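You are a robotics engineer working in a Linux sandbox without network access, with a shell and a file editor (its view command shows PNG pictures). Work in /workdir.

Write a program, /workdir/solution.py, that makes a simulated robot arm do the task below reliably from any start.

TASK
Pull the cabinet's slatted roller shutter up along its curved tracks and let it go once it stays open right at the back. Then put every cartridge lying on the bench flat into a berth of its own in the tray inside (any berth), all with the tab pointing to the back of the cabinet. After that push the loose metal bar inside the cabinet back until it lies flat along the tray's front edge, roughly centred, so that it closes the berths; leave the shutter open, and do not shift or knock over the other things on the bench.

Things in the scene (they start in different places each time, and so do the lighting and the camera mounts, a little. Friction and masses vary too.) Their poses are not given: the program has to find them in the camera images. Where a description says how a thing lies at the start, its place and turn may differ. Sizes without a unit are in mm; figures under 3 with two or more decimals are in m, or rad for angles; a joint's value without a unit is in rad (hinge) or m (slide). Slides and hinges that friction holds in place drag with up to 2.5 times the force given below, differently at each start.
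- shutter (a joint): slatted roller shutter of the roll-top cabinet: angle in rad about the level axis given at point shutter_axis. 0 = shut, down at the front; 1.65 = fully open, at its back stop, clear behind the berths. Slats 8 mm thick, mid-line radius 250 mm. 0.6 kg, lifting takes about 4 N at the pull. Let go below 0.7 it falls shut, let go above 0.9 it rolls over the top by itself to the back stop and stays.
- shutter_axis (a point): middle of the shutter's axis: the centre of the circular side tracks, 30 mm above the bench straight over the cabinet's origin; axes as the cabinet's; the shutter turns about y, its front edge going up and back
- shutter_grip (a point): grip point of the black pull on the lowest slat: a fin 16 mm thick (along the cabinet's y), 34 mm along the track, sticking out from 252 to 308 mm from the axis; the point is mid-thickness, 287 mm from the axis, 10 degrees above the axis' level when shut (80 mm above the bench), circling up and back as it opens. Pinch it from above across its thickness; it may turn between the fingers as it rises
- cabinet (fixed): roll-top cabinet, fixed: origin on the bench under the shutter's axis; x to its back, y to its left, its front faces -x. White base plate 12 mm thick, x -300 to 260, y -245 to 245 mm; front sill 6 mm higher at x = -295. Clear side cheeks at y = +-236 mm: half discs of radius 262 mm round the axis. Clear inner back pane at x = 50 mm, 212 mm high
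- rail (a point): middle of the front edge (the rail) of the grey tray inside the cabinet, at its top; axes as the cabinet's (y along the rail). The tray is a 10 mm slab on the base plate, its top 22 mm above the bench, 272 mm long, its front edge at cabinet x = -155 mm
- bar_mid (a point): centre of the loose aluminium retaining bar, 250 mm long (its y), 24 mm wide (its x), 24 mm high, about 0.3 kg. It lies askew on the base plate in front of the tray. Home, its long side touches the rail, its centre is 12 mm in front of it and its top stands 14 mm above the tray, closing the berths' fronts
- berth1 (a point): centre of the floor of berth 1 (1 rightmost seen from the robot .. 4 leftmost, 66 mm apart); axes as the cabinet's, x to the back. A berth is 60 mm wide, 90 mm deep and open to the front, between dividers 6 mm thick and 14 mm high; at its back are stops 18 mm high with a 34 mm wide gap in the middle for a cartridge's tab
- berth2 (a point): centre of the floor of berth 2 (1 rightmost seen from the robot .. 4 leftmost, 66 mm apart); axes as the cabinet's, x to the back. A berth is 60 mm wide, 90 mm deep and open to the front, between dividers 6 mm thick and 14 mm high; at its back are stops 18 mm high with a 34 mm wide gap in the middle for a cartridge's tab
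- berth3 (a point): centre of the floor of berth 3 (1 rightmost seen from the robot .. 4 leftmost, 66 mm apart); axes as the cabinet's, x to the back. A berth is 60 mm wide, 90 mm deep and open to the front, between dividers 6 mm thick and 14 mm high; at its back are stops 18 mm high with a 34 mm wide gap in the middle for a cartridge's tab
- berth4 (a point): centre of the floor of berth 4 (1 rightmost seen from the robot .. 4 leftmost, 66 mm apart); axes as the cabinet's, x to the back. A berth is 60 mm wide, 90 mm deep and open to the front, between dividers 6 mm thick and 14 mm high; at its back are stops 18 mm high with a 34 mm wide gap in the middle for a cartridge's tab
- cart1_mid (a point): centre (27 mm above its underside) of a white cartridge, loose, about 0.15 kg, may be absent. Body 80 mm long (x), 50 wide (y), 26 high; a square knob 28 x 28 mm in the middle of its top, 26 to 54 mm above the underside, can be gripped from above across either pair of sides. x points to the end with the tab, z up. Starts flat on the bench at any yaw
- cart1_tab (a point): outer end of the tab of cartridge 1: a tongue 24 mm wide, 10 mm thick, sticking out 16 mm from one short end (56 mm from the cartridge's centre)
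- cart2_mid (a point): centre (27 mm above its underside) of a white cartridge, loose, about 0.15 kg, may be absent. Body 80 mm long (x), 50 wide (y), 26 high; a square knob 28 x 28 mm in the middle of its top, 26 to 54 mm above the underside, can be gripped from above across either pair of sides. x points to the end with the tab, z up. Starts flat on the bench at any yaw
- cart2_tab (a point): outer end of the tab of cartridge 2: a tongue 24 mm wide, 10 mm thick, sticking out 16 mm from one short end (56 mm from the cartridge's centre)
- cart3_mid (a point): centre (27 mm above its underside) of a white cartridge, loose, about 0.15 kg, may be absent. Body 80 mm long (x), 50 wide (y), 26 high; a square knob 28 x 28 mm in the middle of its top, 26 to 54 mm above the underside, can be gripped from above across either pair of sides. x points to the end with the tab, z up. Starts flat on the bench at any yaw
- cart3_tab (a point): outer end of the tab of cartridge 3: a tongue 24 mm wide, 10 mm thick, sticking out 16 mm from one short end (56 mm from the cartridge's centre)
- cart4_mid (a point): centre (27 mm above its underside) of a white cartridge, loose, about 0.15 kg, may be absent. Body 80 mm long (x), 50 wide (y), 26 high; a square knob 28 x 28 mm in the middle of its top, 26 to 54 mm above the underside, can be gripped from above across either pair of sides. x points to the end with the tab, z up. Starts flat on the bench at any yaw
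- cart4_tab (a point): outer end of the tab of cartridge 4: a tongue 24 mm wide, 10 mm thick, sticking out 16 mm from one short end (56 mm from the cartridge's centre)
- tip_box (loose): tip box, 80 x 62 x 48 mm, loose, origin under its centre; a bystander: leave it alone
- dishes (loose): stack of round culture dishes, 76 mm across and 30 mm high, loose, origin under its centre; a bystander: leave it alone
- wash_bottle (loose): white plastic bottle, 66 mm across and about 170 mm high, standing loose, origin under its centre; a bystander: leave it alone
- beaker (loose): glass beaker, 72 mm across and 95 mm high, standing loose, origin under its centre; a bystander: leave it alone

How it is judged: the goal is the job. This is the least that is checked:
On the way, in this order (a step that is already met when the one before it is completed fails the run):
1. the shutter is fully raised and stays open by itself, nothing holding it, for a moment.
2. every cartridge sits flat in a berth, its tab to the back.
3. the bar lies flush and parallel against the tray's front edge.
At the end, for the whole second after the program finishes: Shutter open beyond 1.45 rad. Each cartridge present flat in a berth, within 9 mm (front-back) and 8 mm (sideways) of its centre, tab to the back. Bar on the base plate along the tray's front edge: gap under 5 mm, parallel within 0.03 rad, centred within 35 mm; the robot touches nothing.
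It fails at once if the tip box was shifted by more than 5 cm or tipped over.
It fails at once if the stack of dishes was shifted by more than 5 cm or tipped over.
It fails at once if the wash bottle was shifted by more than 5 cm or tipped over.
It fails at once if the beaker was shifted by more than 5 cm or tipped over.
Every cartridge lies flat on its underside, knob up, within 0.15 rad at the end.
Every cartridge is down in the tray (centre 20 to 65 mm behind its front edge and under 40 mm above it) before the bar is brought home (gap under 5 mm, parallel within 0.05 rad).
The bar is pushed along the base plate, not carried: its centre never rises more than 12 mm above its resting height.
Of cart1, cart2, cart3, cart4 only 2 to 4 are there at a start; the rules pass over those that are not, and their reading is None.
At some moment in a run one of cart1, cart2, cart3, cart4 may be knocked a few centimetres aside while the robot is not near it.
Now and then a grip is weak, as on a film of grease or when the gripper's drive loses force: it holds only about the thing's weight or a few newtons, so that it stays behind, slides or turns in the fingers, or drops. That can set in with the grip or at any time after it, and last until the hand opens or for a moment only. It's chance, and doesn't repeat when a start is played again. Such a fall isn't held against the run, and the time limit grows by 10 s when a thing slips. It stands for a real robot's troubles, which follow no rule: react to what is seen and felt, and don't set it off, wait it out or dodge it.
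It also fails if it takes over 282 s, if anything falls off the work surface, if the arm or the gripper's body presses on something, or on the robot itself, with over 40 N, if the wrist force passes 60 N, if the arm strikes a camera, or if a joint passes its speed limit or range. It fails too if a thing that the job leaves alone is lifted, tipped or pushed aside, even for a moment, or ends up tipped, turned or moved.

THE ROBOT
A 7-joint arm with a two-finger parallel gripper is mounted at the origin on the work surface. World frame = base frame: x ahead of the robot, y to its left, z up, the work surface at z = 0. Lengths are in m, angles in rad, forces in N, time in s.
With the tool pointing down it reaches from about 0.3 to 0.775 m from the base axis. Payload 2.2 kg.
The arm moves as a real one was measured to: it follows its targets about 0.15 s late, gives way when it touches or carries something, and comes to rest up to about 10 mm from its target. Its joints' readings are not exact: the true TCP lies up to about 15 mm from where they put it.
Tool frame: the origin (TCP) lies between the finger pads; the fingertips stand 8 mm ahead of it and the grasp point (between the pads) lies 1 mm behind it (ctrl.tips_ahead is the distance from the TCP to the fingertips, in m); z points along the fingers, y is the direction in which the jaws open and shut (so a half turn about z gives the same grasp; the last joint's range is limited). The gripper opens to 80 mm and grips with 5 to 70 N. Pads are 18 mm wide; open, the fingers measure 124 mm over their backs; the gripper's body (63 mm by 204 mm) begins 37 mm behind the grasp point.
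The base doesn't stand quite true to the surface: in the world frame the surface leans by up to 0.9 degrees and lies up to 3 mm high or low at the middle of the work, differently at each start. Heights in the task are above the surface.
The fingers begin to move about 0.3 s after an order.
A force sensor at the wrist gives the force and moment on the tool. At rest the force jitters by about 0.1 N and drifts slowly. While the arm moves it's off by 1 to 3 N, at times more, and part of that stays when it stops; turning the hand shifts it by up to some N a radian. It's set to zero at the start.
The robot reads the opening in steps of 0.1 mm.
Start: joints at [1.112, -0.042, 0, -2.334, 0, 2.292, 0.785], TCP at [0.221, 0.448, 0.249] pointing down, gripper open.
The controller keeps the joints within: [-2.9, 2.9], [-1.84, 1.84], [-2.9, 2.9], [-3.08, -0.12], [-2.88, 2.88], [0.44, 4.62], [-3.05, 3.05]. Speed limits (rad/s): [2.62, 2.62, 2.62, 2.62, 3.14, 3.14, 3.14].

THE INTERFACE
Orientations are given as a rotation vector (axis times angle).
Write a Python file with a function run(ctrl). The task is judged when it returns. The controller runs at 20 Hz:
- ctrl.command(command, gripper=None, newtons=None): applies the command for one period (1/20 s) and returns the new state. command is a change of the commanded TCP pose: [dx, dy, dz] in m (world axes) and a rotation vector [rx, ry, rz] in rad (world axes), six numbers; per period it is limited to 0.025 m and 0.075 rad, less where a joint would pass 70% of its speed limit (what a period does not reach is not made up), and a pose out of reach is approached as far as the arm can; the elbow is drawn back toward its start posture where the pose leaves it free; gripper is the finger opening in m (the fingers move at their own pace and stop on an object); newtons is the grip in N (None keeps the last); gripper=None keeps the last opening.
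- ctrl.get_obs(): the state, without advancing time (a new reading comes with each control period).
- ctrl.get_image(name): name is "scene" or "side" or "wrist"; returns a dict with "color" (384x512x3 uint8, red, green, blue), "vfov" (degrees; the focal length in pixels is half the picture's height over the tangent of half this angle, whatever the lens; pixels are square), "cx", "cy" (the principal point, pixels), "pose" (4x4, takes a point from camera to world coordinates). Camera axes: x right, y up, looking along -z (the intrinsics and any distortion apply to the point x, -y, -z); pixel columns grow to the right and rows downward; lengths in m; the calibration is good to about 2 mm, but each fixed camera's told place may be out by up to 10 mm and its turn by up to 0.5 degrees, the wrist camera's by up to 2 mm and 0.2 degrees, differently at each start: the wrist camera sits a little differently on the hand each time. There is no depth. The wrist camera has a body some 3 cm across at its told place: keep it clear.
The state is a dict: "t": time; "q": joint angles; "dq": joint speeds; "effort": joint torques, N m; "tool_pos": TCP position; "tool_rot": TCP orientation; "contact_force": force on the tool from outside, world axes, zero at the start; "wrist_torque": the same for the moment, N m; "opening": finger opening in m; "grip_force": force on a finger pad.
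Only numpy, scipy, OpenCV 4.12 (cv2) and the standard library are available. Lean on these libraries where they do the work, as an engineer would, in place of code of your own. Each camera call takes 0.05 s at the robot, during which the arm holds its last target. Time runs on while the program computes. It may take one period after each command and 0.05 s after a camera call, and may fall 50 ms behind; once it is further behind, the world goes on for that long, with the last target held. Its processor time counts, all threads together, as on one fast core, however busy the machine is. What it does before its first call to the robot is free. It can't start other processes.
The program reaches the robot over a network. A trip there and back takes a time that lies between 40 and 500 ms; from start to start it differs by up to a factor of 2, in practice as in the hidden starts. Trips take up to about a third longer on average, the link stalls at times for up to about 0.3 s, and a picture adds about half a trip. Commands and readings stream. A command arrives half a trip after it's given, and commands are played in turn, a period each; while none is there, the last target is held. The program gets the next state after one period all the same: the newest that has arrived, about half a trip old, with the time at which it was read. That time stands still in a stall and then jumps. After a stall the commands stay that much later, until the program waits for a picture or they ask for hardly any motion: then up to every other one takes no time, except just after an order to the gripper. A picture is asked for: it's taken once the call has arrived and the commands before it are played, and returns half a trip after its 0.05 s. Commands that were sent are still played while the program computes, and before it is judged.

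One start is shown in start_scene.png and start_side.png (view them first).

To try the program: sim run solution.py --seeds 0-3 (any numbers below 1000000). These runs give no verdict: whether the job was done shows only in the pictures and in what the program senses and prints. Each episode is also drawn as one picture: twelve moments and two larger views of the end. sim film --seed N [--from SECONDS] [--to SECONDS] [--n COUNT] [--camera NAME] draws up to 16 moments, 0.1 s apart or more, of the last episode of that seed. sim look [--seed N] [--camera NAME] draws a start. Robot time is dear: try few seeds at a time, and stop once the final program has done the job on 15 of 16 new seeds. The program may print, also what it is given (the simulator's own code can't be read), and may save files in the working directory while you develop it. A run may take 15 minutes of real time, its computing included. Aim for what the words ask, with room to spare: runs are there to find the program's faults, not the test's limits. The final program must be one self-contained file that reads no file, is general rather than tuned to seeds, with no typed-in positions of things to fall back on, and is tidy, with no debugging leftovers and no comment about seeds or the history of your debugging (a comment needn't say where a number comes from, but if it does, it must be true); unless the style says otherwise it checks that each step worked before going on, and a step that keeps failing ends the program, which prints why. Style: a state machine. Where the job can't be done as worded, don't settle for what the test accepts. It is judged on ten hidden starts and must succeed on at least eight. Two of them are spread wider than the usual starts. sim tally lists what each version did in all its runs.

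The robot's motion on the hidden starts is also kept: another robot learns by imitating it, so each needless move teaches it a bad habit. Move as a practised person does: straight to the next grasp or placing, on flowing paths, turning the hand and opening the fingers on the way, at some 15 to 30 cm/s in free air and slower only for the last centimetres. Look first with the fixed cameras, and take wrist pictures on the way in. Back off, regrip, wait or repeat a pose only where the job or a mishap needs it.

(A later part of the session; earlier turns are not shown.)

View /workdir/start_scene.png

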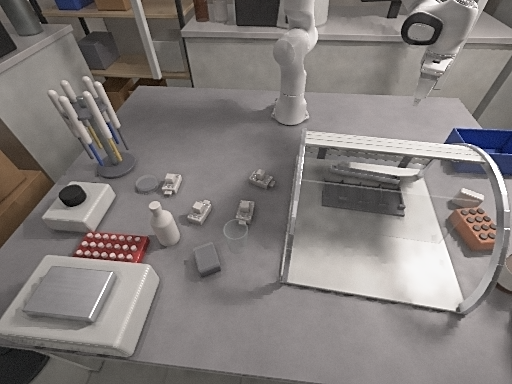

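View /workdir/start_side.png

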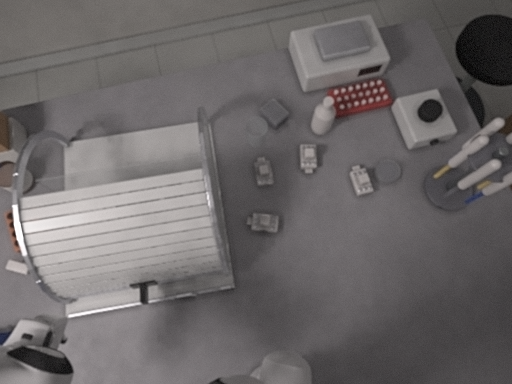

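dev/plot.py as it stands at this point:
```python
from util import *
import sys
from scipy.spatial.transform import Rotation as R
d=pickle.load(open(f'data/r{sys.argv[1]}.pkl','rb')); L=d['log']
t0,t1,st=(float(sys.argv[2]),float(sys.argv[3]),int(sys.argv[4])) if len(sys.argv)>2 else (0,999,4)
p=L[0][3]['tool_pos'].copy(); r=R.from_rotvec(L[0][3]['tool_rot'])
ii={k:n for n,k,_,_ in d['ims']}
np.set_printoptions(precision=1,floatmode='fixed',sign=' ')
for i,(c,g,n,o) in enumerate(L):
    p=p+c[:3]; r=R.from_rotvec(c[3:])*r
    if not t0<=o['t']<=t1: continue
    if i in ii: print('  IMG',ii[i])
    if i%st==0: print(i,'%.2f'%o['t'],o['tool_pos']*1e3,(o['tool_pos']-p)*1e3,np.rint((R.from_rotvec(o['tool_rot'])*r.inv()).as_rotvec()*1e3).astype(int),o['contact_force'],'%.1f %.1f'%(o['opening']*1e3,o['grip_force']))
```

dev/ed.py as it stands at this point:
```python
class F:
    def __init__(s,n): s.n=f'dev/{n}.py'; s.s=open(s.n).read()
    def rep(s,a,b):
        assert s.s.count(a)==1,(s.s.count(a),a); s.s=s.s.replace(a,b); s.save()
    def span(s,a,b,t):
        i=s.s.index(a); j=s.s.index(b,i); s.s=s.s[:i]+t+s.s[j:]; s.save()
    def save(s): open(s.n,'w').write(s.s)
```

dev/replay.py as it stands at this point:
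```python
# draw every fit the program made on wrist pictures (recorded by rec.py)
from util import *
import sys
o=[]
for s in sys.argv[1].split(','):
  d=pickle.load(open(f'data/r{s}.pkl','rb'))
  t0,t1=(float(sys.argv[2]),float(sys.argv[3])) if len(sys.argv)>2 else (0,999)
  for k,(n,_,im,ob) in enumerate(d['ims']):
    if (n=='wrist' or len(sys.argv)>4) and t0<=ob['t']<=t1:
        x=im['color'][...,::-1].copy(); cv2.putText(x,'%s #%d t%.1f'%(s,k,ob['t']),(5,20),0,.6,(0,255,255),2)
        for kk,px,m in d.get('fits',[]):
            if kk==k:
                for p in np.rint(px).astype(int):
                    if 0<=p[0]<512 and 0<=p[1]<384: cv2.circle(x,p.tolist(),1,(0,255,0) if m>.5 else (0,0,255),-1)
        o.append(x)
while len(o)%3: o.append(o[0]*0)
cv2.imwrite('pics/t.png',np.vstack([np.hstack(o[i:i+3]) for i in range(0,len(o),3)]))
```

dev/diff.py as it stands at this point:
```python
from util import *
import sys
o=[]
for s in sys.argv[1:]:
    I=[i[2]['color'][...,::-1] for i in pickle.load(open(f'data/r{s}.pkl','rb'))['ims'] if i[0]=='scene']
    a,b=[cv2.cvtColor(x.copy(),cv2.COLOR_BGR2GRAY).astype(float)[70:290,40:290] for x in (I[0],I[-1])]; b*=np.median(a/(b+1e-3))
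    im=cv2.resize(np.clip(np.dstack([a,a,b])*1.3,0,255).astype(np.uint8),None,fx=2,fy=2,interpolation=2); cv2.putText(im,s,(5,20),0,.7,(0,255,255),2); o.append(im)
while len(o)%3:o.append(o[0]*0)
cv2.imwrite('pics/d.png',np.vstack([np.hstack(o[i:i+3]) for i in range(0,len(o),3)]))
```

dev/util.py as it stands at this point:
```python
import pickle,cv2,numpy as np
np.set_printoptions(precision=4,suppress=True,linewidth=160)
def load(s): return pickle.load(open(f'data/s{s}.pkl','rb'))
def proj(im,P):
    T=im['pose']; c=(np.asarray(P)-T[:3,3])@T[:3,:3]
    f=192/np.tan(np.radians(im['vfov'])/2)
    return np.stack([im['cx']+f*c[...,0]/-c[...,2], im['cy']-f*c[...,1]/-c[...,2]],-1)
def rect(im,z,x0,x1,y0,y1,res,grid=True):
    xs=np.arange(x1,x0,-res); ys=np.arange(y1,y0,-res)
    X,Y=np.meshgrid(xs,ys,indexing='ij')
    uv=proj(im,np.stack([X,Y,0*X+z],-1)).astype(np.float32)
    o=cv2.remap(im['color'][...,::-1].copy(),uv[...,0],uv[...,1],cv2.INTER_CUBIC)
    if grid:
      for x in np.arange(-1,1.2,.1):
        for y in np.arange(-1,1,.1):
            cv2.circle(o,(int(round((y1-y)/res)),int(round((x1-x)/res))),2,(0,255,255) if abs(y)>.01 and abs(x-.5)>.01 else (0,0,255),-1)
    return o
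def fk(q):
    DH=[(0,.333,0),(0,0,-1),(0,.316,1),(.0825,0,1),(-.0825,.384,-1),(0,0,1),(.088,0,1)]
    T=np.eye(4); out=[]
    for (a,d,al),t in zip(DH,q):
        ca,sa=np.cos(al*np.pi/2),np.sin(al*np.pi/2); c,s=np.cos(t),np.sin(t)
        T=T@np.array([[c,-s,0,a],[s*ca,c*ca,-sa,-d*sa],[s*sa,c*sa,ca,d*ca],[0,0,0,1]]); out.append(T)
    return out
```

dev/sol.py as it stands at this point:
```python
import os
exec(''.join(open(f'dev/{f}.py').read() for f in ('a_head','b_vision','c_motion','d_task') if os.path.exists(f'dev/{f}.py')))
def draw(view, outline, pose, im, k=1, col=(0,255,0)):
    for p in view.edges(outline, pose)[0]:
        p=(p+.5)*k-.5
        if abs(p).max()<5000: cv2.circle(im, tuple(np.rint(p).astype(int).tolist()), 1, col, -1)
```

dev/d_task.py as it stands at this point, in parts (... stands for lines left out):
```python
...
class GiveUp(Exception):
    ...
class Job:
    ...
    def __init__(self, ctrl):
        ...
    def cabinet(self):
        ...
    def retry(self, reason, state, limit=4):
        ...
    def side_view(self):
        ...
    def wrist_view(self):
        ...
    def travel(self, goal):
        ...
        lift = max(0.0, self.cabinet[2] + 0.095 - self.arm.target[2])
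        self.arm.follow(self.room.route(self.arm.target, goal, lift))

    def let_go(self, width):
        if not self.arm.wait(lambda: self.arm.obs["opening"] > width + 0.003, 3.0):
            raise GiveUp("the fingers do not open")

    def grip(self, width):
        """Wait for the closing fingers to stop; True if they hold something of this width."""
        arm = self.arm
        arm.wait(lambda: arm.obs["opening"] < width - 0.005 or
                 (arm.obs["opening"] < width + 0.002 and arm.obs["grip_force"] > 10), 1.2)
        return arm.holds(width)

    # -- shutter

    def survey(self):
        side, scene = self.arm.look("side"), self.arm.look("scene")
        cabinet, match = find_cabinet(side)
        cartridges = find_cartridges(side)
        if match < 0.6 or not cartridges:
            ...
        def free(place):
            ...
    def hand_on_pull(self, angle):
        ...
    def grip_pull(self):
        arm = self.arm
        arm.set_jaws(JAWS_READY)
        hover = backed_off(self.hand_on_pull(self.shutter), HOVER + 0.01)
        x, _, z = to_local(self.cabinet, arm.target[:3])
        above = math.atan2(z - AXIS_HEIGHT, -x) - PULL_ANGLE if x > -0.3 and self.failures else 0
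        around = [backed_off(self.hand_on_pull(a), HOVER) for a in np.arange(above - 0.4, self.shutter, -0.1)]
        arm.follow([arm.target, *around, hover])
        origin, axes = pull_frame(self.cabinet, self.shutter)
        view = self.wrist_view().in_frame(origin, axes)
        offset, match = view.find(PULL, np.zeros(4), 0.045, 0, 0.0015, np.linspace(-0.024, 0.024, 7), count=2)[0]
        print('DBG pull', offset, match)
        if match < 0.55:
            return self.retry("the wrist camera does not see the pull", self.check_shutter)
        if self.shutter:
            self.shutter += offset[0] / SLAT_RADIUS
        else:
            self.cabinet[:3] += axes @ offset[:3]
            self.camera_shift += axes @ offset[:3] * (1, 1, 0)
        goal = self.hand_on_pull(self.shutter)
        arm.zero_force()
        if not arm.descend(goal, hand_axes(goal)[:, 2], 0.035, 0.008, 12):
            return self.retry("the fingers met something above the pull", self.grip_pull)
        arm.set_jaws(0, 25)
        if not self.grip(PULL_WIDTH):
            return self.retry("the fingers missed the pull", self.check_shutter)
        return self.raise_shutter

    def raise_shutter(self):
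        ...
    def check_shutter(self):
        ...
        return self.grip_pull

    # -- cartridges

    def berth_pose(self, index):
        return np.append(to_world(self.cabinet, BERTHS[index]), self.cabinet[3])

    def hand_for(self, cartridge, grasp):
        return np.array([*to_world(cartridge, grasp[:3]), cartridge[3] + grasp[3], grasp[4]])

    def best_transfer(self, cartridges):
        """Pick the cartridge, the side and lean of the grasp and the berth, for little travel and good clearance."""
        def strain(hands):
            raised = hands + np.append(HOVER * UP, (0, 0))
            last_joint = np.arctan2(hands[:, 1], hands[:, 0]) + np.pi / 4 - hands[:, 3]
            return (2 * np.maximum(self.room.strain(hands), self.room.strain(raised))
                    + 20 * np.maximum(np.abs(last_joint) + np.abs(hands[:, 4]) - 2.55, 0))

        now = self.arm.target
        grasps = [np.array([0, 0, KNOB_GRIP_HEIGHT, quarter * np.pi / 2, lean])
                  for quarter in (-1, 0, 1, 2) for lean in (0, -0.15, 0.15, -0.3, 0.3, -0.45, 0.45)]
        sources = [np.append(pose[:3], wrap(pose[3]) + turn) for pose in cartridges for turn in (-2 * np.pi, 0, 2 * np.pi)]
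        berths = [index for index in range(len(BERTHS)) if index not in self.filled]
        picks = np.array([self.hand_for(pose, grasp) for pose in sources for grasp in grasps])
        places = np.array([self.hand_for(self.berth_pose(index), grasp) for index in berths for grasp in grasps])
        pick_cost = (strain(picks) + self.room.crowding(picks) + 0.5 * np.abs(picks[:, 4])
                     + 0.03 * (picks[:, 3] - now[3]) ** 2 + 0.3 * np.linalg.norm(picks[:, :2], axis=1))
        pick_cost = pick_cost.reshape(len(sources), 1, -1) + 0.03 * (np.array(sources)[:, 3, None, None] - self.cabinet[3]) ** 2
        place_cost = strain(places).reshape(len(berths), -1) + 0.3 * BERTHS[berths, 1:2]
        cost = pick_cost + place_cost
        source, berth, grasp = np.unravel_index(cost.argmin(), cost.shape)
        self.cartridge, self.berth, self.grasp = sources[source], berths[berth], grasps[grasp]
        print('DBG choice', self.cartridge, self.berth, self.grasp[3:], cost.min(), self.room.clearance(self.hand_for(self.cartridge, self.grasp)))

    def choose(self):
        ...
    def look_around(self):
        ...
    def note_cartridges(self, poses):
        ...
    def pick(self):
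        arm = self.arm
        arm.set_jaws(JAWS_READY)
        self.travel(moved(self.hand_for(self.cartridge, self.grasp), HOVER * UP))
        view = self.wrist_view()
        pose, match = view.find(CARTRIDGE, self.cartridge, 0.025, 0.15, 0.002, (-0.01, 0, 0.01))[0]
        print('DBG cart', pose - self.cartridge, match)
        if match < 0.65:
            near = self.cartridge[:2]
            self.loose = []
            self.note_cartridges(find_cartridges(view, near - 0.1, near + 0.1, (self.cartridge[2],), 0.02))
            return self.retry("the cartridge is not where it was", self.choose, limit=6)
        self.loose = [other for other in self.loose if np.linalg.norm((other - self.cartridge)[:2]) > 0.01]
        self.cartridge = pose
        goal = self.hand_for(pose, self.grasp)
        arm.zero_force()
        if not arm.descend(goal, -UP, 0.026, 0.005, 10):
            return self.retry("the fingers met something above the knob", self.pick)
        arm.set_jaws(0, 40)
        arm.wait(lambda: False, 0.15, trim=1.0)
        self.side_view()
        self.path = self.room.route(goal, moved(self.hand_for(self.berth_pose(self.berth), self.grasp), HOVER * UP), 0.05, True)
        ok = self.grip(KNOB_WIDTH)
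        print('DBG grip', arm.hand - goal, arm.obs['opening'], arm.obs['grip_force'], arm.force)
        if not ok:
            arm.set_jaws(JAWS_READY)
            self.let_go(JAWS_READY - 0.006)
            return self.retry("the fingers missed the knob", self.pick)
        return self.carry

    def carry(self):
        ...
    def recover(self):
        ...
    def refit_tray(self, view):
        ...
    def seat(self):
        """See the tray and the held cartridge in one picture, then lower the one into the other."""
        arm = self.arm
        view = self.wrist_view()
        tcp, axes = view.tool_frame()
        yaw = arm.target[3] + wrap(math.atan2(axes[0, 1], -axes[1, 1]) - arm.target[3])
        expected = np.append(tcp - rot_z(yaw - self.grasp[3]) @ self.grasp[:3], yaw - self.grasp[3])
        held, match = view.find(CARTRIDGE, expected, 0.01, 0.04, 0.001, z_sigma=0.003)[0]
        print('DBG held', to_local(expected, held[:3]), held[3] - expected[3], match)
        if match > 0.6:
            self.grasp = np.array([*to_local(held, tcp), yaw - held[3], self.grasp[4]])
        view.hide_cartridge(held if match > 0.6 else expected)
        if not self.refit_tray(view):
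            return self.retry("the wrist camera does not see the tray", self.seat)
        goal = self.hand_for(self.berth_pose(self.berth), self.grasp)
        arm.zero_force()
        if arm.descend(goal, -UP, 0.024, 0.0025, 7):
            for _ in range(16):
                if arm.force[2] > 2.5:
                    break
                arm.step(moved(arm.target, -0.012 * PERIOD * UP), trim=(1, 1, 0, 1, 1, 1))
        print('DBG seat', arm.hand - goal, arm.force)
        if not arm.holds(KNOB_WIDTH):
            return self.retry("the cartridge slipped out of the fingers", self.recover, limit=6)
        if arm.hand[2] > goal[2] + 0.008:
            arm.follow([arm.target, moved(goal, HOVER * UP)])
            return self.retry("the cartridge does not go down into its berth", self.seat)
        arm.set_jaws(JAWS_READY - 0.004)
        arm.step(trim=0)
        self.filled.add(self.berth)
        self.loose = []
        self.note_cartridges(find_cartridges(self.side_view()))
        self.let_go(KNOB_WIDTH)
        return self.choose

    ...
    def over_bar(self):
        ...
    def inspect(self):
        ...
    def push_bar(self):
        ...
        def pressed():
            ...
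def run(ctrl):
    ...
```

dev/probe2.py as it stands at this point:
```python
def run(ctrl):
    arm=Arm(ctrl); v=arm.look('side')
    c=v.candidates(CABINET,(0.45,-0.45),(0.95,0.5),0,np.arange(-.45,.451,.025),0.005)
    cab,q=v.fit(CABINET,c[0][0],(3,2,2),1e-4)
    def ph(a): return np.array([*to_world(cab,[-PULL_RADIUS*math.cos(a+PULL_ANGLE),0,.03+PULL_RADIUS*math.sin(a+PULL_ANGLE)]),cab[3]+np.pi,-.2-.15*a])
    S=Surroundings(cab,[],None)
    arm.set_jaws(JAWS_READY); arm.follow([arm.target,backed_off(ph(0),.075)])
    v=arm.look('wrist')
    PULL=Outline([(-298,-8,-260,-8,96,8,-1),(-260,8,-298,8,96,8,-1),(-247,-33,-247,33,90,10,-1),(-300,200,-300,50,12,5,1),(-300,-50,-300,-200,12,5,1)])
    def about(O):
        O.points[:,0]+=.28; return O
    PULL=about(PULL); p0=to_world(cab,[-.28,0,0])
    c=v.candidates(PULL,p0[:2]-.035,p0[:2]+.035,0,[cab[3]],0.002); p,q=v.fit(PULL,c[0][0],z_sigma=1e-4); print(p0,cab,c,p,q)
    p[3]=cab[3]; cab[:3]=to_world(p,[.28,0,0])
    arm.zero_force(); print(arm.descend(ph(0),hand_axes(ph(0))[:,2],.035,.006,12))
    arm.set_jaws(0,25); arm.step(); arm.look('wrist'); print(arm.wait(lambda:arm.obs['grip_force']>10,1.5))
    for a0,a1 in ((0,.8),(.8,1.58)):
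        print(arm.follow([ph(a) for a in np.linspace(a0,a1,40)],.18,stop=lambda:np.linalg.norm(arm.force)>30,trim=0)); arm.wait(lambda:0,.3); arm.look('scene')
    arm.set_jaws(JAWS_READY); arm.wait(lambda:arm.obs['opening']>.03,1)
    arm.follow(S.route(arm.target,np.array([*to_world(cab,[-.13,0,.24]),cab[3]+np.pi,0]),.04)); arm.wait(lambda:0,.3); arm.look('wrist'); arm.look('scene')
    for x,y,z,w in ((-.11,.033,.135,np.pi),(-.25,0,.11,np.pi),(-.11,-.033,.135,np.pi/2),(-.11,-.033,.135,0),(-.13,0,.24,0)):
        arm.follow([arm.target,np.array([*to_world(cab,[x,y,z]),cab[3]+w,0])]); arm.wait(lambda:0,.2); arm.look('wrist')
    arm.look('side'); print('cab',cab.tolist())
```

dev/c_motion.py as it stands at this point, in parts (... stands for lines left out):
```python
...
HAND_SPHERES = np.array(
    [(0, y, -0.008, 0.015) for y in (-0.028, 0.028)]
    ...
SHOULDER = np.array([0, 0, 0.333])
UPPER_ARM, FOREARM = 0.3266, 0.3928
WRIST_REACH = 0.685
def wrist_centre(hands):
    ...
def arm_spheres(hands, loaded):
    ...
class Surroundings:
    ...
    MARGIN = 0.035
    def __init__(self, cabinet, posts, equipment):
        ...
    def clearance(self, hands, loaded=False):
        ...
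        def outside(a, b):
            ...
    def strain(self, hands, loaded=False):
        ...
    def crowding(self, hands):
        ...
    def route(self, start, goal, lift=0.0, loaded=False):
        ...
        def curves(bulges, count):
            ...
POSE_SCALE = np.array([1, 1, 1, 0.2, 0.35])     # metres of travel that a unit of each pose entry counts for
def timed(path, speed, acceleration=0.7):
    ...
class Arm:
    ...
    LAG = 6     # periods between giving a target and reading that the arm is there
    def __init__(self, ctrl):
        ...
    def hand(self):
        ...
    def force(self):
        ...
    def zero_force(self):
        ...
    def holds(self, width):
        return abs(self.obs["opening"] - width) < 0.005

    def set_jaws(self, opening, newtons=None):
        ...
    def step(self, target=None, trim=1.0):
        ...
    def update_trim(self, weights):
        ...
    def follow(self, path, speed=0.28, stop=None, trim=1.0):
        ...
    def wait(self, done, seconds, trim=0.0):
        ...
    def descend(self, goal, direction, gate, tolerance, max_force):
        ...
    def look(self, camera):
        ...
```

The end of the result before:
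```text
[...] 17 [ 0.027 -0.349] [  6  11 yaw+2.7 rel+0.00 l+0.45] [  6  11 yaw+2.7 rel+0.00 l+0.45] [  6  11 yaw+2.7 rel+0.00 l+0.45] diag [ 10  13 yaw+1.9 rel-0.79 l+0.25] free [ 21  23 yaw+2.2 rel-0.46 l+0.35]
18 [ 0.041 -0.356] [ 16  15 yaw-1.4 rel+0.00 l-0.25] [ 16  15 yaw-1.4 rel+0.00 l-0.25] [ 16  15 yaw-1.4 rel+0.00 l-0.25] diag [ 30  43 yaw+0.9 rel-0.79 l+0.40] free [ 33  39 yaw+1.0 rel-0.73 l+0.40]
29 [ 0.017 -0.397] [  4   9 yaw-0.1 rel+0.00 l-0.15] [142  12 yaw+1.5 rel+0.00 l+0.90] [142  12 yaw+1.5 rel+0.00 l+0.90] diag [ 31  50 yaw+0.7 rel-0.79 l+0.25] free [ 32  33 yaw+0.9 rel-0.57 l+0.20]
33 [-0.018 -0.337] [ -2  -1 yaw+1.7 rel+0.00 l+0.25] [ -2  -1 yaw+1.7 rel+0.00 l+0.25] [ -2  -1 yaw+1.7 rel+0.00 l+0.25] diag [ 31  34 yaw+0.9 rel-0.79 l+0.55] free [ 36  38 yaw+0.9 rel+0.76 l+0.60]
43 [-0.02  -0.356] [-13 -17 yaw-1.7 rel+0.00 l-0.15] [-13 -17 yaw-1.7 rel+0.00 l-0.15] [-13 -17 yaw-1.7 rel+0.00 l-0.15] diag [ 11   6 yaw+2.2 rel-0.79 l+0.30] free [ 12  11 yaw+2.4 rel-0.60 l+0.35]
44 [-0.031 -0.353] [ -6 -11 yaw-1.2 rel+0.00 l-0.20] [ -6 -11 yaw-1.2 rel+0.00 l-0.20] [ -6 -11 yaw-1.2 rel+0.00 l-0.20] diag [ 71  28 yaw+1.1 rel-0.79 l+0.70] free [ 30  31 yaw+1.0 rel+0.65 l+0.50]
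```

```bash
cd /workdir; python3 dev/plot.py 4 38.8 40.2 1 | cut -c1-40,85-; PYTHONPATH=dev python3 - <<'E'
from ed import F
t=F('d_task')
t.rep("quarter * np.pi / 2, lean])\n                  for quarter in (-1, 0, 1, 2)","eighth * np.pi / 4, lean])\n                  for eighth in range(-2, 6)")
t.span("        crosswise = ","        pick_cost =","""        # A cartridge held crosswise hides most of the tray; the knob's corners are for places too tight for its sides.
        awkward = np.repeat([0.35, 1.2, 0, 1.2] * 2, len(grasps) // 8)
""")
t.rep("0.35 * crosswise","awkward")
t.rep("    def hand_for(",'''    @property
    def knob_span(self):
        """The knob's width between the fingers."""
        return KNOB_WIDTH * (abs(math.cos(self.grasp[3])) + abs(math.sin(self.grasp[3])))

    def hand_for(''')
t.rep("        arm.set_jaws(JAWS_READY)\n        self.travel(moved(","        arm.set_jaws(self.knob_span + 0.02)\n        self.travel(moved(")
t.rep("ok = self.grip(KNOB_WIDTH)","ok = self.grip(KNOB_WIDTH, self.knob_span)")
t.rep("self.grip(PULL_WIDTH)","self.grip(PULL_WIDTH, PULL_WIDTH)")
t.span("    def grip(self","    # -- shutter",'''    def grip(self, narrowest, widest):
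        """Wait for the closing fingers to stop; True if they hold something of a fitting width."""
        arm = self.arm
        arm.wait(lambda: not arm.holds(narrowest) or (arm.obs["opening"] < widest + 0.002 and arm.obs["grip_force"] > 10), 1.3)
        return arm.holds(narrowest) and arm.obs["opening"] < widest + 0.005

''')
F('c_motion').rep('abs(self.obs["opening"] - width) < 0.005','self.obs["opening"] > width - 0.005')
t.rep("            arm.set_jaws(JAWS_READY)\n            self.let_go(JAWS_READY - 0.006)","            arm.set_jaws(self.knob_span + 0.02)\n            self.let_go(self.knob_span + 0.012)")
t.rep("arm.set_jaws(JAWS_READY - 0.004)","arm.set_jaws(self.knob_span + 0.014)")
t.rep("        self.scan_bench()\n        self.let_go(KNOB_WIDTH)","        self.scan_bench()\n        self.let_go(self.knob_span)")
t.span("    def refit_grasp","    def seat",'''    def refit_grasp(self, view):
        """Measure where the cartridge sits in the fingers, and leave it out of the picture."""
        tcp, tool = view.tool_frame()
        by_corners = self.knob_span > KNOB_WIDTH + 0.002      # only then can it turn between the pads
        expected = np.append(-self.grasp[:3], 0)
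        held, match = view.in_frame(tcp, tool @ hand_axes(self.grasp).T).find(
            CARTRIDGE_CLOSE_UP, expected, 0.008, 0.85 * by_corners, 0.001, (-0.007, -0.0035, 0, 0.003), z_sigma=0.004)[0]
        print('DBG held', held - expected, match, self.arm.obs['opening'])
        if match > 0.55:
            self.grasp = np.array([*to_local(held, np.zeros(3)), self.grasp[3] - by_corners * held[3], self.grasp[4]])
        axes = tool @ hand_axes(self.grasp).T
        view.hide_cartridge(np.append(tcp - axes @ self.grasp[:3], math.atan2(axes[1, 0], axes[0, 0])))

''')
t.rep("        arm.zero_force()\n        arm.descend(goal, -UP, 0.02,","        if abs(goal[3] - arm.target[3]) > 0.12:\n            arm.follow([arm.target, moved(goal, HOVER * UP)])\n        arm.zero_force()\n        arm.descend(goal, -UP, 0.02,")
E
dev/r.sh 33 43; python3 dev/replay.py 33; python3 dev/diff.py 33 43
```

View /workdir/pics/t.png

View /workdir/pics/d.png

```text
705 38.82 [ 390.8 -422.0   50.2] [-3.3  8 0.0
706 38.83 [ 390.8 -422.0   50.2] [-3.2  6 0.0
707 38.83 [ 390.8 -422.0   50.2] [-3.2  6 0.0
708 38.95 [ 391.2 -421.8   50.2] [-2.9  9 0.0
709 39.01 [ 391.2 -421.8   50.1] [-2.8  1 0.2
710 39.07 [ 391.3 -421.8   50.1] [-2.8  8 40.0
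711 39.11 [ 391.3 -421.9   50.1] [-2.8  8 40.0
712 39.16 [ 391.3 -421.9   50.1] [-2.0  8 40.0
713 39.22 [ 391.3 -422.0   50.1] [-1.5  9 13.2
714 39.26 [ 391.3 -422.0   50.1] [-1.2  0 8.3
715 39.32 [ 391.3 -422.0   50.0] [ -1.0 28.0 7.6
716 39.37 [ 391.4 -422.0   50.0] [ -0.8 0 7.5
717 39.42 [ 391.4 -422.0   50.0] [ -0.8 0 7.5
718 39.47 [ 391.4 -422.1   50.0] [ -0.6 0 7.5
719 39.52 [ 391.3 -422.3   50.1] [  0.1 0 7.5
720 39.56 [ 391.3 -422.7   50.3] [  1.9 9 7.5
721 39.62 [ 391.7 -423.6   50.9] [  5.5 9 7.5
722 39.67 [ 392.5 -424.8   52.4] [ 10.4 9 7.5
723 39.72 [ 393.8 -426.3   55.5] [ 16.3 9 7.5
724 39.77 [ 395.7 -428.2   61.1] [  22.95] 27.9 7.5
725 39.81 [ 397.3 -429.6   67.6] [  29.39] 27.9 7.5
726 39.85 [ 398.7 -430.7   75.8] [  35.56] 26.4 1.2
727 39.91 [ 400.3 -431.9   89.7] [  41.74] 14.6 0.0
728 39.96 [ 400.7 -432.2  103.3] [ 42.5 5.7 0.0
729 40.01 [ 399.5 -431.2  117.3] [ 41.6 2.0 0.0
730 40.07 [ 396.0 -428.1  133.3] [ 38.6 0.6 0.0
731 40.12 [ 391.8 -423.9  146.7] [ 34.7 0.4 0.0
732 40.17 [ 386.9 -418.5  159.5] [ 29.8 0.4 0.0
733 40.19 [ 384.2 -415.6  165.7] [ 27.2 0.4 0.0
734 40.19 [ 384.2 -415.6  165.7] [ 27.2 0.4 0.0
seed 33: ran (56.91 s, 1.19 s of it while the program computed)
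  peaks (forces smoothed over 0.04 s; joint_speed as a share of its limit): {'wrist_N': 14.35, 'joint_speed': 0.52}
  printed:
    DBG cab [ 0.6739  0.2049 -0.0049 -0.0408] 0.9323540286741395 [(0.739, -0.363, 0.034, 0.112), (0.739, -0.363, 0.027, 0.132), (0.739, -0.363, 0.017, 0.175), (0.782, -0.16000000000000003, 0.038, 0.096)] 3
    DBG pull [ 0.0112  0.0048 -0.0072  0.0097] 0.8787393756941253
    DBG choice [ 0.5232 -0.4109  0.0002 -1.3859] 2 [3.1416 0.    ] 0.0986641393632238 [0.19748900398183744, 0.08303131527342071]
    DBG cart [ 0.0104 -0.008   0.0079  0.0098] 0.8423829078674316
    DBG grip [ 0.0004 -0.0002  0.0002  0.0005  0.0086] 0.027809999999999998 39.970205426216125 [0.1696 0.5919 1.0935]
    DBG held [ 0.0008  0.0001 -0.0015  0.0067] 0.6361410206761854 0.027809999999999998
    DBG tray [ 0.0015 -0.0062 -0.0008  0.0116] 0.6923504533438847
    DBG seat [-0.0001 -0.0004 -0.0004 -0.     -0.0009] [-1.1615 -0.6569  4.9477]
    DBG choice [ 0.4122 -0.3429  0.0002 -3.5523] 1 [3.1416 0.    ] 0.7348609988603629 [0.15999112521218944, 0.21350977974974247]
    DBG cart [ 0.001  -0.0027  0.0066 -0.0051] 0.8400167846679687
    DBG grip [ 0.0021 -0.0006  0.0005 -0.0077  0.0051] 0.027809999999999998 39.69047784805298 [-0.313   0.9571  2.3658]
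    DBG held [ 0.0037  0.0001 -0.0007 -0.013 ] 0.6134860174996513 0.027809999999999998
    DBG tray [-0.0012 -0.0009 -0.0009  0.0042] 0.6872447180369544
    DBG seat [-0.0004 -0.      0.0006 -0.0021 -0.001 ] [-3.936  -0.618  12.2585]
    DBG choice [ 0.6534 -0.1395  0.0002  0.1479] 3 [0.7854 0.525 ] 1.6490629152247562 [0.0330645058695641, 0.03234414826592432]
    DBG cart [0.0048 0.0028 0.0055 0.0043] 0.876502513885498
    DBG grip [ 0.002  -0.0005  0.0008  0.0066  0.0035] 0.037697999999999995 40.01215673983097 [-0.3616 -0.3329  0.6344]
    DBG held [-0.0001 -0.0005 -0.0048  0.002 ] 0.7048156261444092 0.037594999999999996
    DBG tray [ 0.0056  0.0045 -0.0029 -0.0086] 0.4980367422103882
    DBG seat [-0.0003  0.0015 -0.0014  0.0004  0.0028] [-2.3433 -0.2258  4.2768]
    DBG placed 1 [0.0054 0.0005 0.0028] -0.0007131267210983804 0.9521726989746093
    DBG placed 2 [ 0.0067 -0.      0.0015] 0.0007690337455783132 0.8840162658691406
    DBG placed 3 [ 0.0046 -0.0031  0.002 ] -0.004396136527578611 0.8403775787353516
    DBG bar [-0.2076 -0.0038  0.0114] -0.004728822783870049 0.9106711683602169
    DBG pushed [ 0.0012  0.0016  0.0017 -0.0057  0.0097] [-10.0549  -1.2299   4.1398]
    DBG bar end 0.004688840858308866 0.0013652985335996838 -0.0147985737678927 0.9036355511895542
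    Done: the shutter is open, the cartridges are berthed and the bar is home
seed 33 drawn, picture: /workdir/pics/film_56_33.png
1 run
seed 43: ran (71.3 s, 1.27 s of it while the program computed)
  peaks (forces smoothed over 0.04 s; joint_speed as a share of its limit): {'wrist_N': 19.19, 'joint_speed': 0.46}
  printed:
    DBG cab [ 0.689   0.1922 -0.0023  0.0529] 0.9275717251542686 [(0.694, -0.333, 0.034, 0.112), (0.694, -0.333, 0.027, 0.132), (0.694, -0.333, 0.017, 0.175), (0.772, -0.21399999999999997, 0.038, 0.096)] 4
    DBG pull [0.0079 0.0078 0.0025 0.0141] 0.8969563704270583
    DBG choice [ 0.5544 -0.2486  0.0002  2.5616] 1 [0. 0.] 0.19092469008371962 [0.037231179006316166, 0.08989379014566344]
    DBG cart [-0.0006  0.0018  0.0093  0.0254] 0.9197405179341634
    DBG grip [ 0.0006 -0.0001  0.0003  0.0137 -0.0023] 0.027809999999999998 39.79994237422943 [-0.4623  0.2809  1.231 ]
    DBG held [-0.0014  0.0003 -0.0016 -0.0053] 0.663727557072874 0.027809999999999998
    DBG tray [ 0.0047 -0.007   0.0011  0.0078] 0.8031530253092448
    DBG seat [ 0.0002 -0.0008  0.0008  0.0092  0.0014] [-1.1518  0.451   1.6309]
    DBG choice [ 0.3755 -0.2914  0.0002  0.6785] 3 [0. 0.] 0.03279312972968348 [0.1327039331411258, 0.19913858776679613]
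    DBG cart [ 0.0041 -0.0023  0.0068  0.0127] 0.793382568359375
    DBG grip [ 0.002  -0.0006  0.0002 -0.0027  0.0069] 0.027809999999999998 39.72070813179016 [ 0.5876 -0.3189 -1.3383]
    DBG held [-0.0036  0.0001 -0.0031 -0.0024] 0.6159271876017253 0.027809999999999998
    DBG tray [ 0.0016  0.0019 -0.0017  0.0038] 0.846008743064991
    DBG seat [-0.0001 -0.0003  0.0001 -0.0049 -0.0004] [-1.0625 -0.9021  3.1909]
    DBG choice [ 0.4833 -0.4488  0.0003 -3.3755] 0 [3.1416 0.    ] 0.3676071193205126 [0.2180976335726447, 0.13249364941626393]
    DBG cart [ 0.0028 -0.0055  0.0109  0.008 ] 0.7963055769602457
    DBG grip [ 0.0013 -0.001   0.0011  0.0094 -0.    ] 0.027809999999999998 39.635555148124695 [ 0.6017 -0.4963 -0.4915]
    DBG held [ 0.0012  0.0001 -0.0023  0.0005] 0.6742884749073094 0.027809999999999998
    DBG tray [-0.004  -0.0014 -0.0018  0.0152] 0.43280577659606934
    DBG seat [-0.0019  0.0004  0.0076  0.0148  0.0066] [-11.7191   0.3242  16.4413]
    DBG choice [ 0.687  -0.1632  0.0003 -1.6893] 2 [2.3562 0.6   ] 4.504211720592969 [0.01810920137893767, 0.0028907487141516097]
    DBG cart [0.0029 0.0002 0.0101 0.0023] 0.833951187133789
    DBG grip [ 0.0023 -0.0007  0.0011  0.0144  0.0059] 0.037801 39.977519139647484 [-0.2658  0.084  -0.2643]
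    DBG held [-0.0004 -0.0016 -0.004  -0.0234] 0.7282826958633051 0.037594999999999996
    DBG tray [-0.0037 -0.0022 -0.003  -0.0017] 0.14781993627548218
    DBG seat [-0.002   0.0003  0.0103  0.0098 -0.0195] [-1.6134  1.3679 11.7232]
    59.4 s: the cartridge does not go down into its berth; trying again
    DBG held [0.0012 0.0008 0.003  0.0106] 0.7281953026266659 0.037594999999999996
    DBG tray [-0.0043 -0.0034 -0.0003 -0.0015] 0.13770344853401184
    DBG seat [-0.0036 -0.0001 -0.0015 -0.0112 -0.0048] [-0.4811 -0.1891  4.3443]
    DBG placed 0 [-0.0009 -0.0005  0.0023] 0.002153111695063728 0.7903487594039352
    DBG placed 1 [-0.0019 -0.0036  0.0035] -0.005566966208149976 0.9017603302001953
    DBG placed 2 [-0.0048  0.0003  0.0038] 0.012318808387076219 0.9289088365508289
    DBG placed 3 [-0.002  -0.0031  0.0018] -0.0012475614056814688 0.9269445465832222
    DBG bar [-0.2142 -0.013   0.0103] -0.04144196966645296 0.9311251804746431
    DBG pushed [-0.0038 -0.0014 -0.0005 -0.0015 -0.0199] [-9.0853 -2.9903  4.9823]
    DBG bar end -0.004899428458044035 0.0009839510990338638 0.006257685964969145 0.8678719750766096
    Done: the shutter is open, the cartridges are berthed and the bar is home
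seed 43 drawn, picture: /workdir/pics/film_57_43.png
1 run
```

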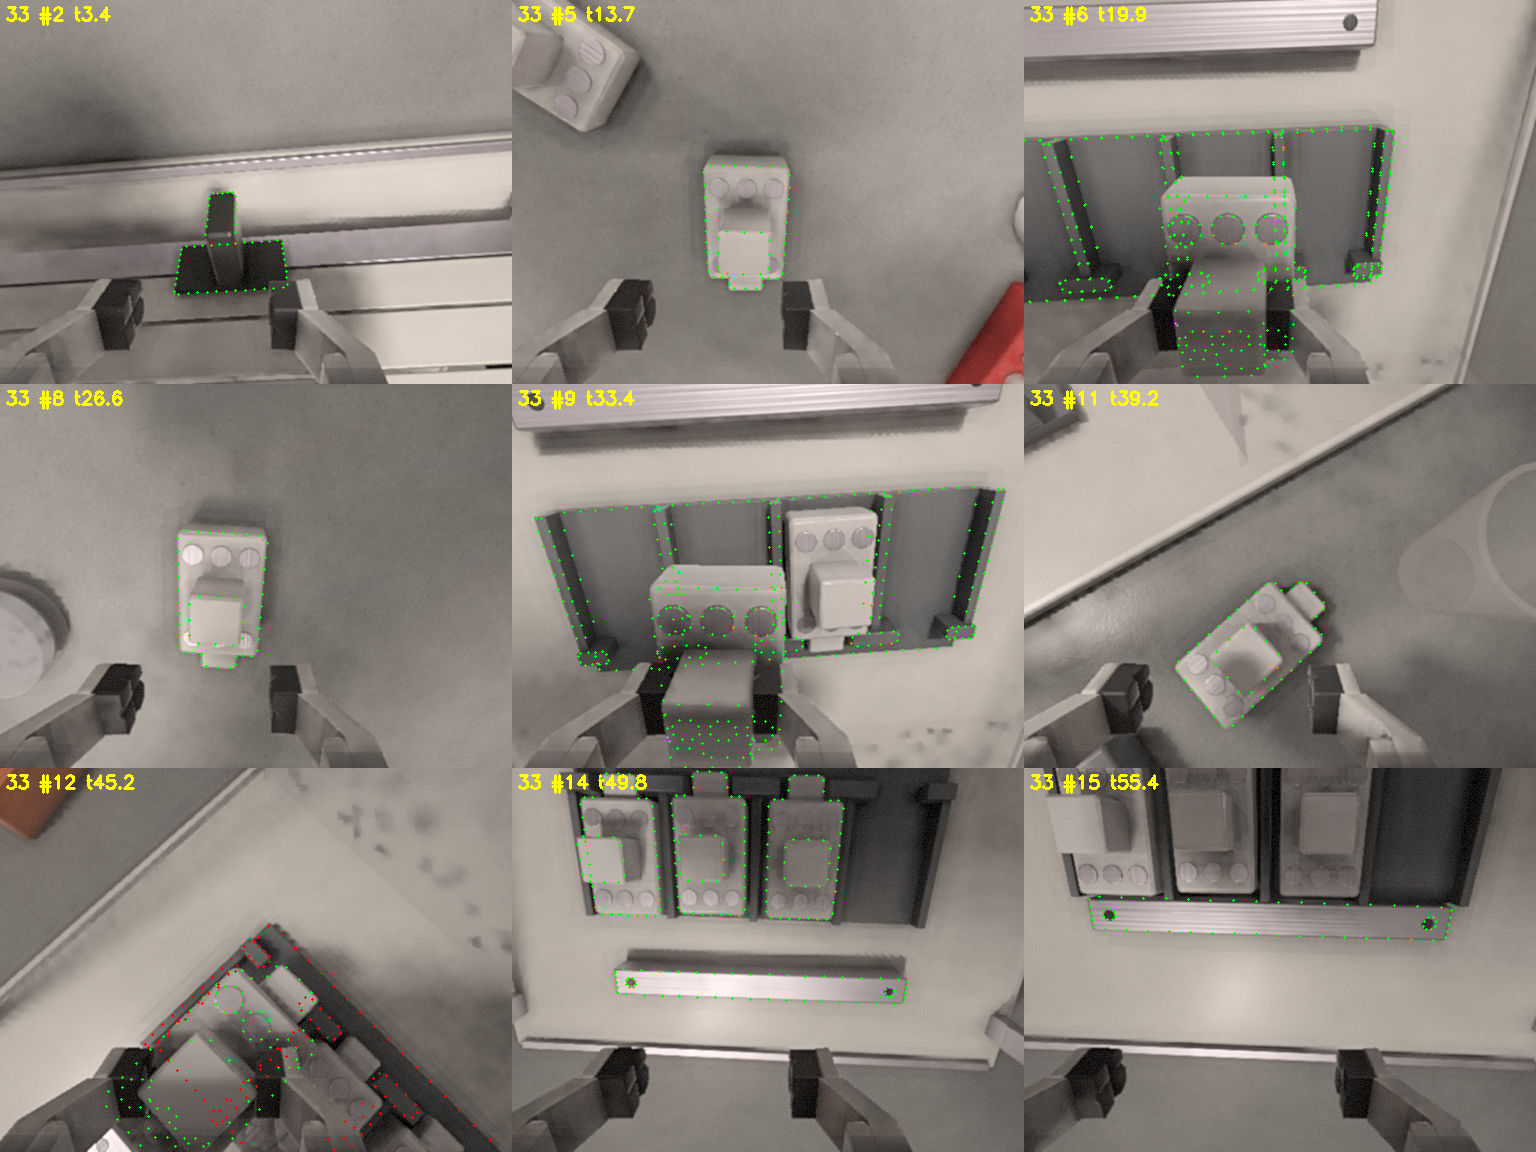

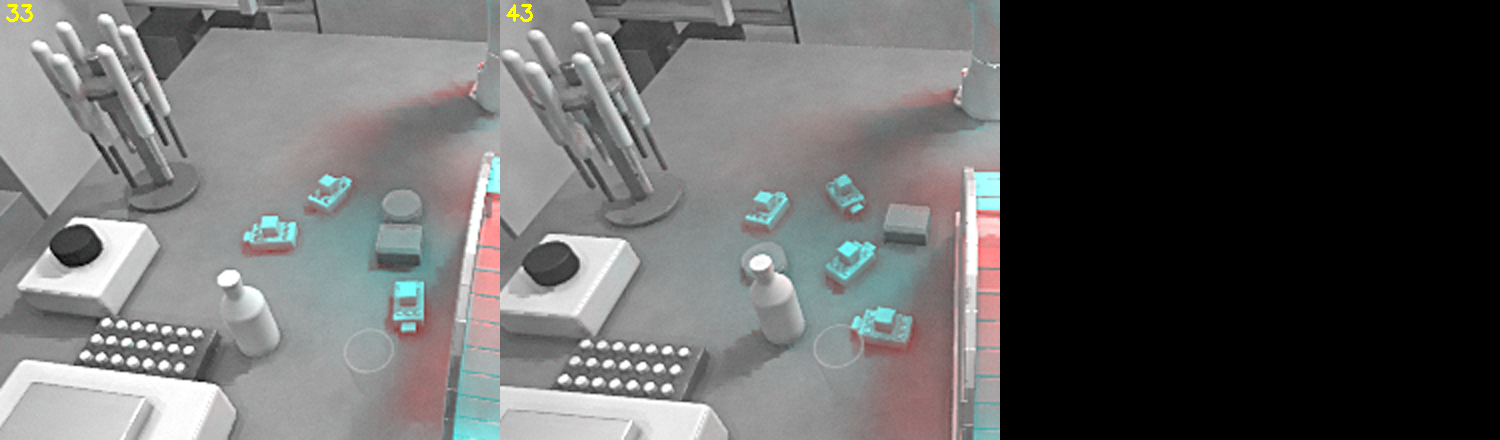

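```bash
cd /workdir; cat > dev/t18.py <<'E'
from util import *
from sol import *
FLIP=np.diag([1.,-1,-1])
def mk(a):
    tip,yi,yo,back,zr,yi2=a
    return Outline([e for s in (1,-1) for e in ((tip,s*(yi+1),tip,s*(yo-1),-8,6,-s),(back,s*(yo-1),back,s*(yi+1),zr,6,-s),(7,s*yo,-7,s*yo,zr,6,-s))]+[(-7,-yi2,0,-yi2,zr,4,1)])
V=[]
for s in range(48):
    v=View(load(s)['wrist']); t,a=v.tool_frame(); V.append(v.in_frame(t,a@FLIP))
ob=load(47)['obs']; print(t-ob['tool_pos'],a.T@Rotation.from_rotvec(ob['tool_rot']).as_matrix())
def back(v,u,z):
    d=v.axes@np.array([(u[0]-v.centre[0])/v.focal,-(u[1]-v.centre[1])/v.focal,-1]); return 1e3*(v.eye+d*(z-v.eye[2])/d[2])
for u,z in (((66,289),-.008),((98,289),-.008),((316,289),-.008),((343,289),-.008),((56,360),.009),((82,360),.009),((322,358),.009),((346,358),.009),((46,319),.009),((354,319),.009)): print(back(V[0],u,z))
a=(9,41.5,52,-9,9,42); O=mk(a)
R=[v.find(O,np.zeros(4),.005,0,.0005,(-.002,0,.002),z_sigma=.01)[0] for v in V]; P=np.array([r[0] for r in R]); print(np.round(P[:12]*1e3,1),P.mean(0)*1e3,P.std(0)*1e3,P.min(0)*1e3,P.max(0)*1e3,np.round([r[1] for r in R],2))
o=[]
for s in (0,33,16,8):
    im=cv2.resize(load(s)['wrist']['color'][...,::-1],None,fx=4,fy=4,interpolation=2); draw(V[s],O,R[s][0],im,4); o.append(im[1080:1480,50:1550])
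cv2.imwrite('pics/t.png',np.vstack(o))
E
python3 dev/t18.py
```

View /workdir/pics/t.png

```text
[ 0.0004  0.     -0.0002] [[ 1.     -0.0011 -0.0013]
 [ 0.0011  1.     -0.0001]
 [ 0.0013  0.0001  1.    ]]
[ 4.5599 51.9625 -8.    ]
[ 4.5599 39.9944 -8.    ]
[  4.5599 -41.5383  -8.    ]
[  4.5599 -51.6364  -8.    ]
[-11.2869  49.2741   9.    ]
[-11.2869  40.4134   9.    ]
[-10.3533 -41.2962   9.    ]
[-10.3533 -49.4483   9.    ]
[ 6.693  48.2644  9.    ]
[  6.693  -50.0176   9.    ]
[[ -6.6   1.7  -2.7  -0.8]
 [ -5.6   3.8  -3.1 -18.5]
 [-10.9  -0.3  -8.3  -4.2]
 [ -5.3   1.9  -2.9  -6.9]
 [ -2.9   2.1  -2.   -0.2]
 [ -0.3   2.7  -2.5   2.1]
 [ -4.3  -0.2  -2.5   0.4]
 [ -3.1   1.8  -2.3   5.3]
 [ -4.6   2.4  -2.5  22.2]
 [ -5.6   1.5  -3.   -0.2]
 [ -5.    3.1  -1.7   3.6]
 [ -6.3   0.9  -2.9  -5.9]] [-4.3919  1.8753 -2.574   2.2274] [1.6873 1.1817 1.0177 8.5817] [-10.9466  -1.6443  -8.3286 -18.4909] [-0.3185  4.2113 -1.1771 24.8978] [0.76 0.75 0.73 0.79 0.53 0.58 0.81 0.71 0.65 0.78 0.56 0.68 0.58 0.76 0.57 0.54 0.55 0.73 0.7  0.61 0.77 0.63 0.61 0.85 0.64 0.58 0.63 0.53 0.44 0.65 0.54
 0.71 0.78 0.71 0.57 0.55 0.58 0.55 0.56 0.59 0.53 0.86 0.62 0.69 0.63 0.52 0.58 0.5 ]
```

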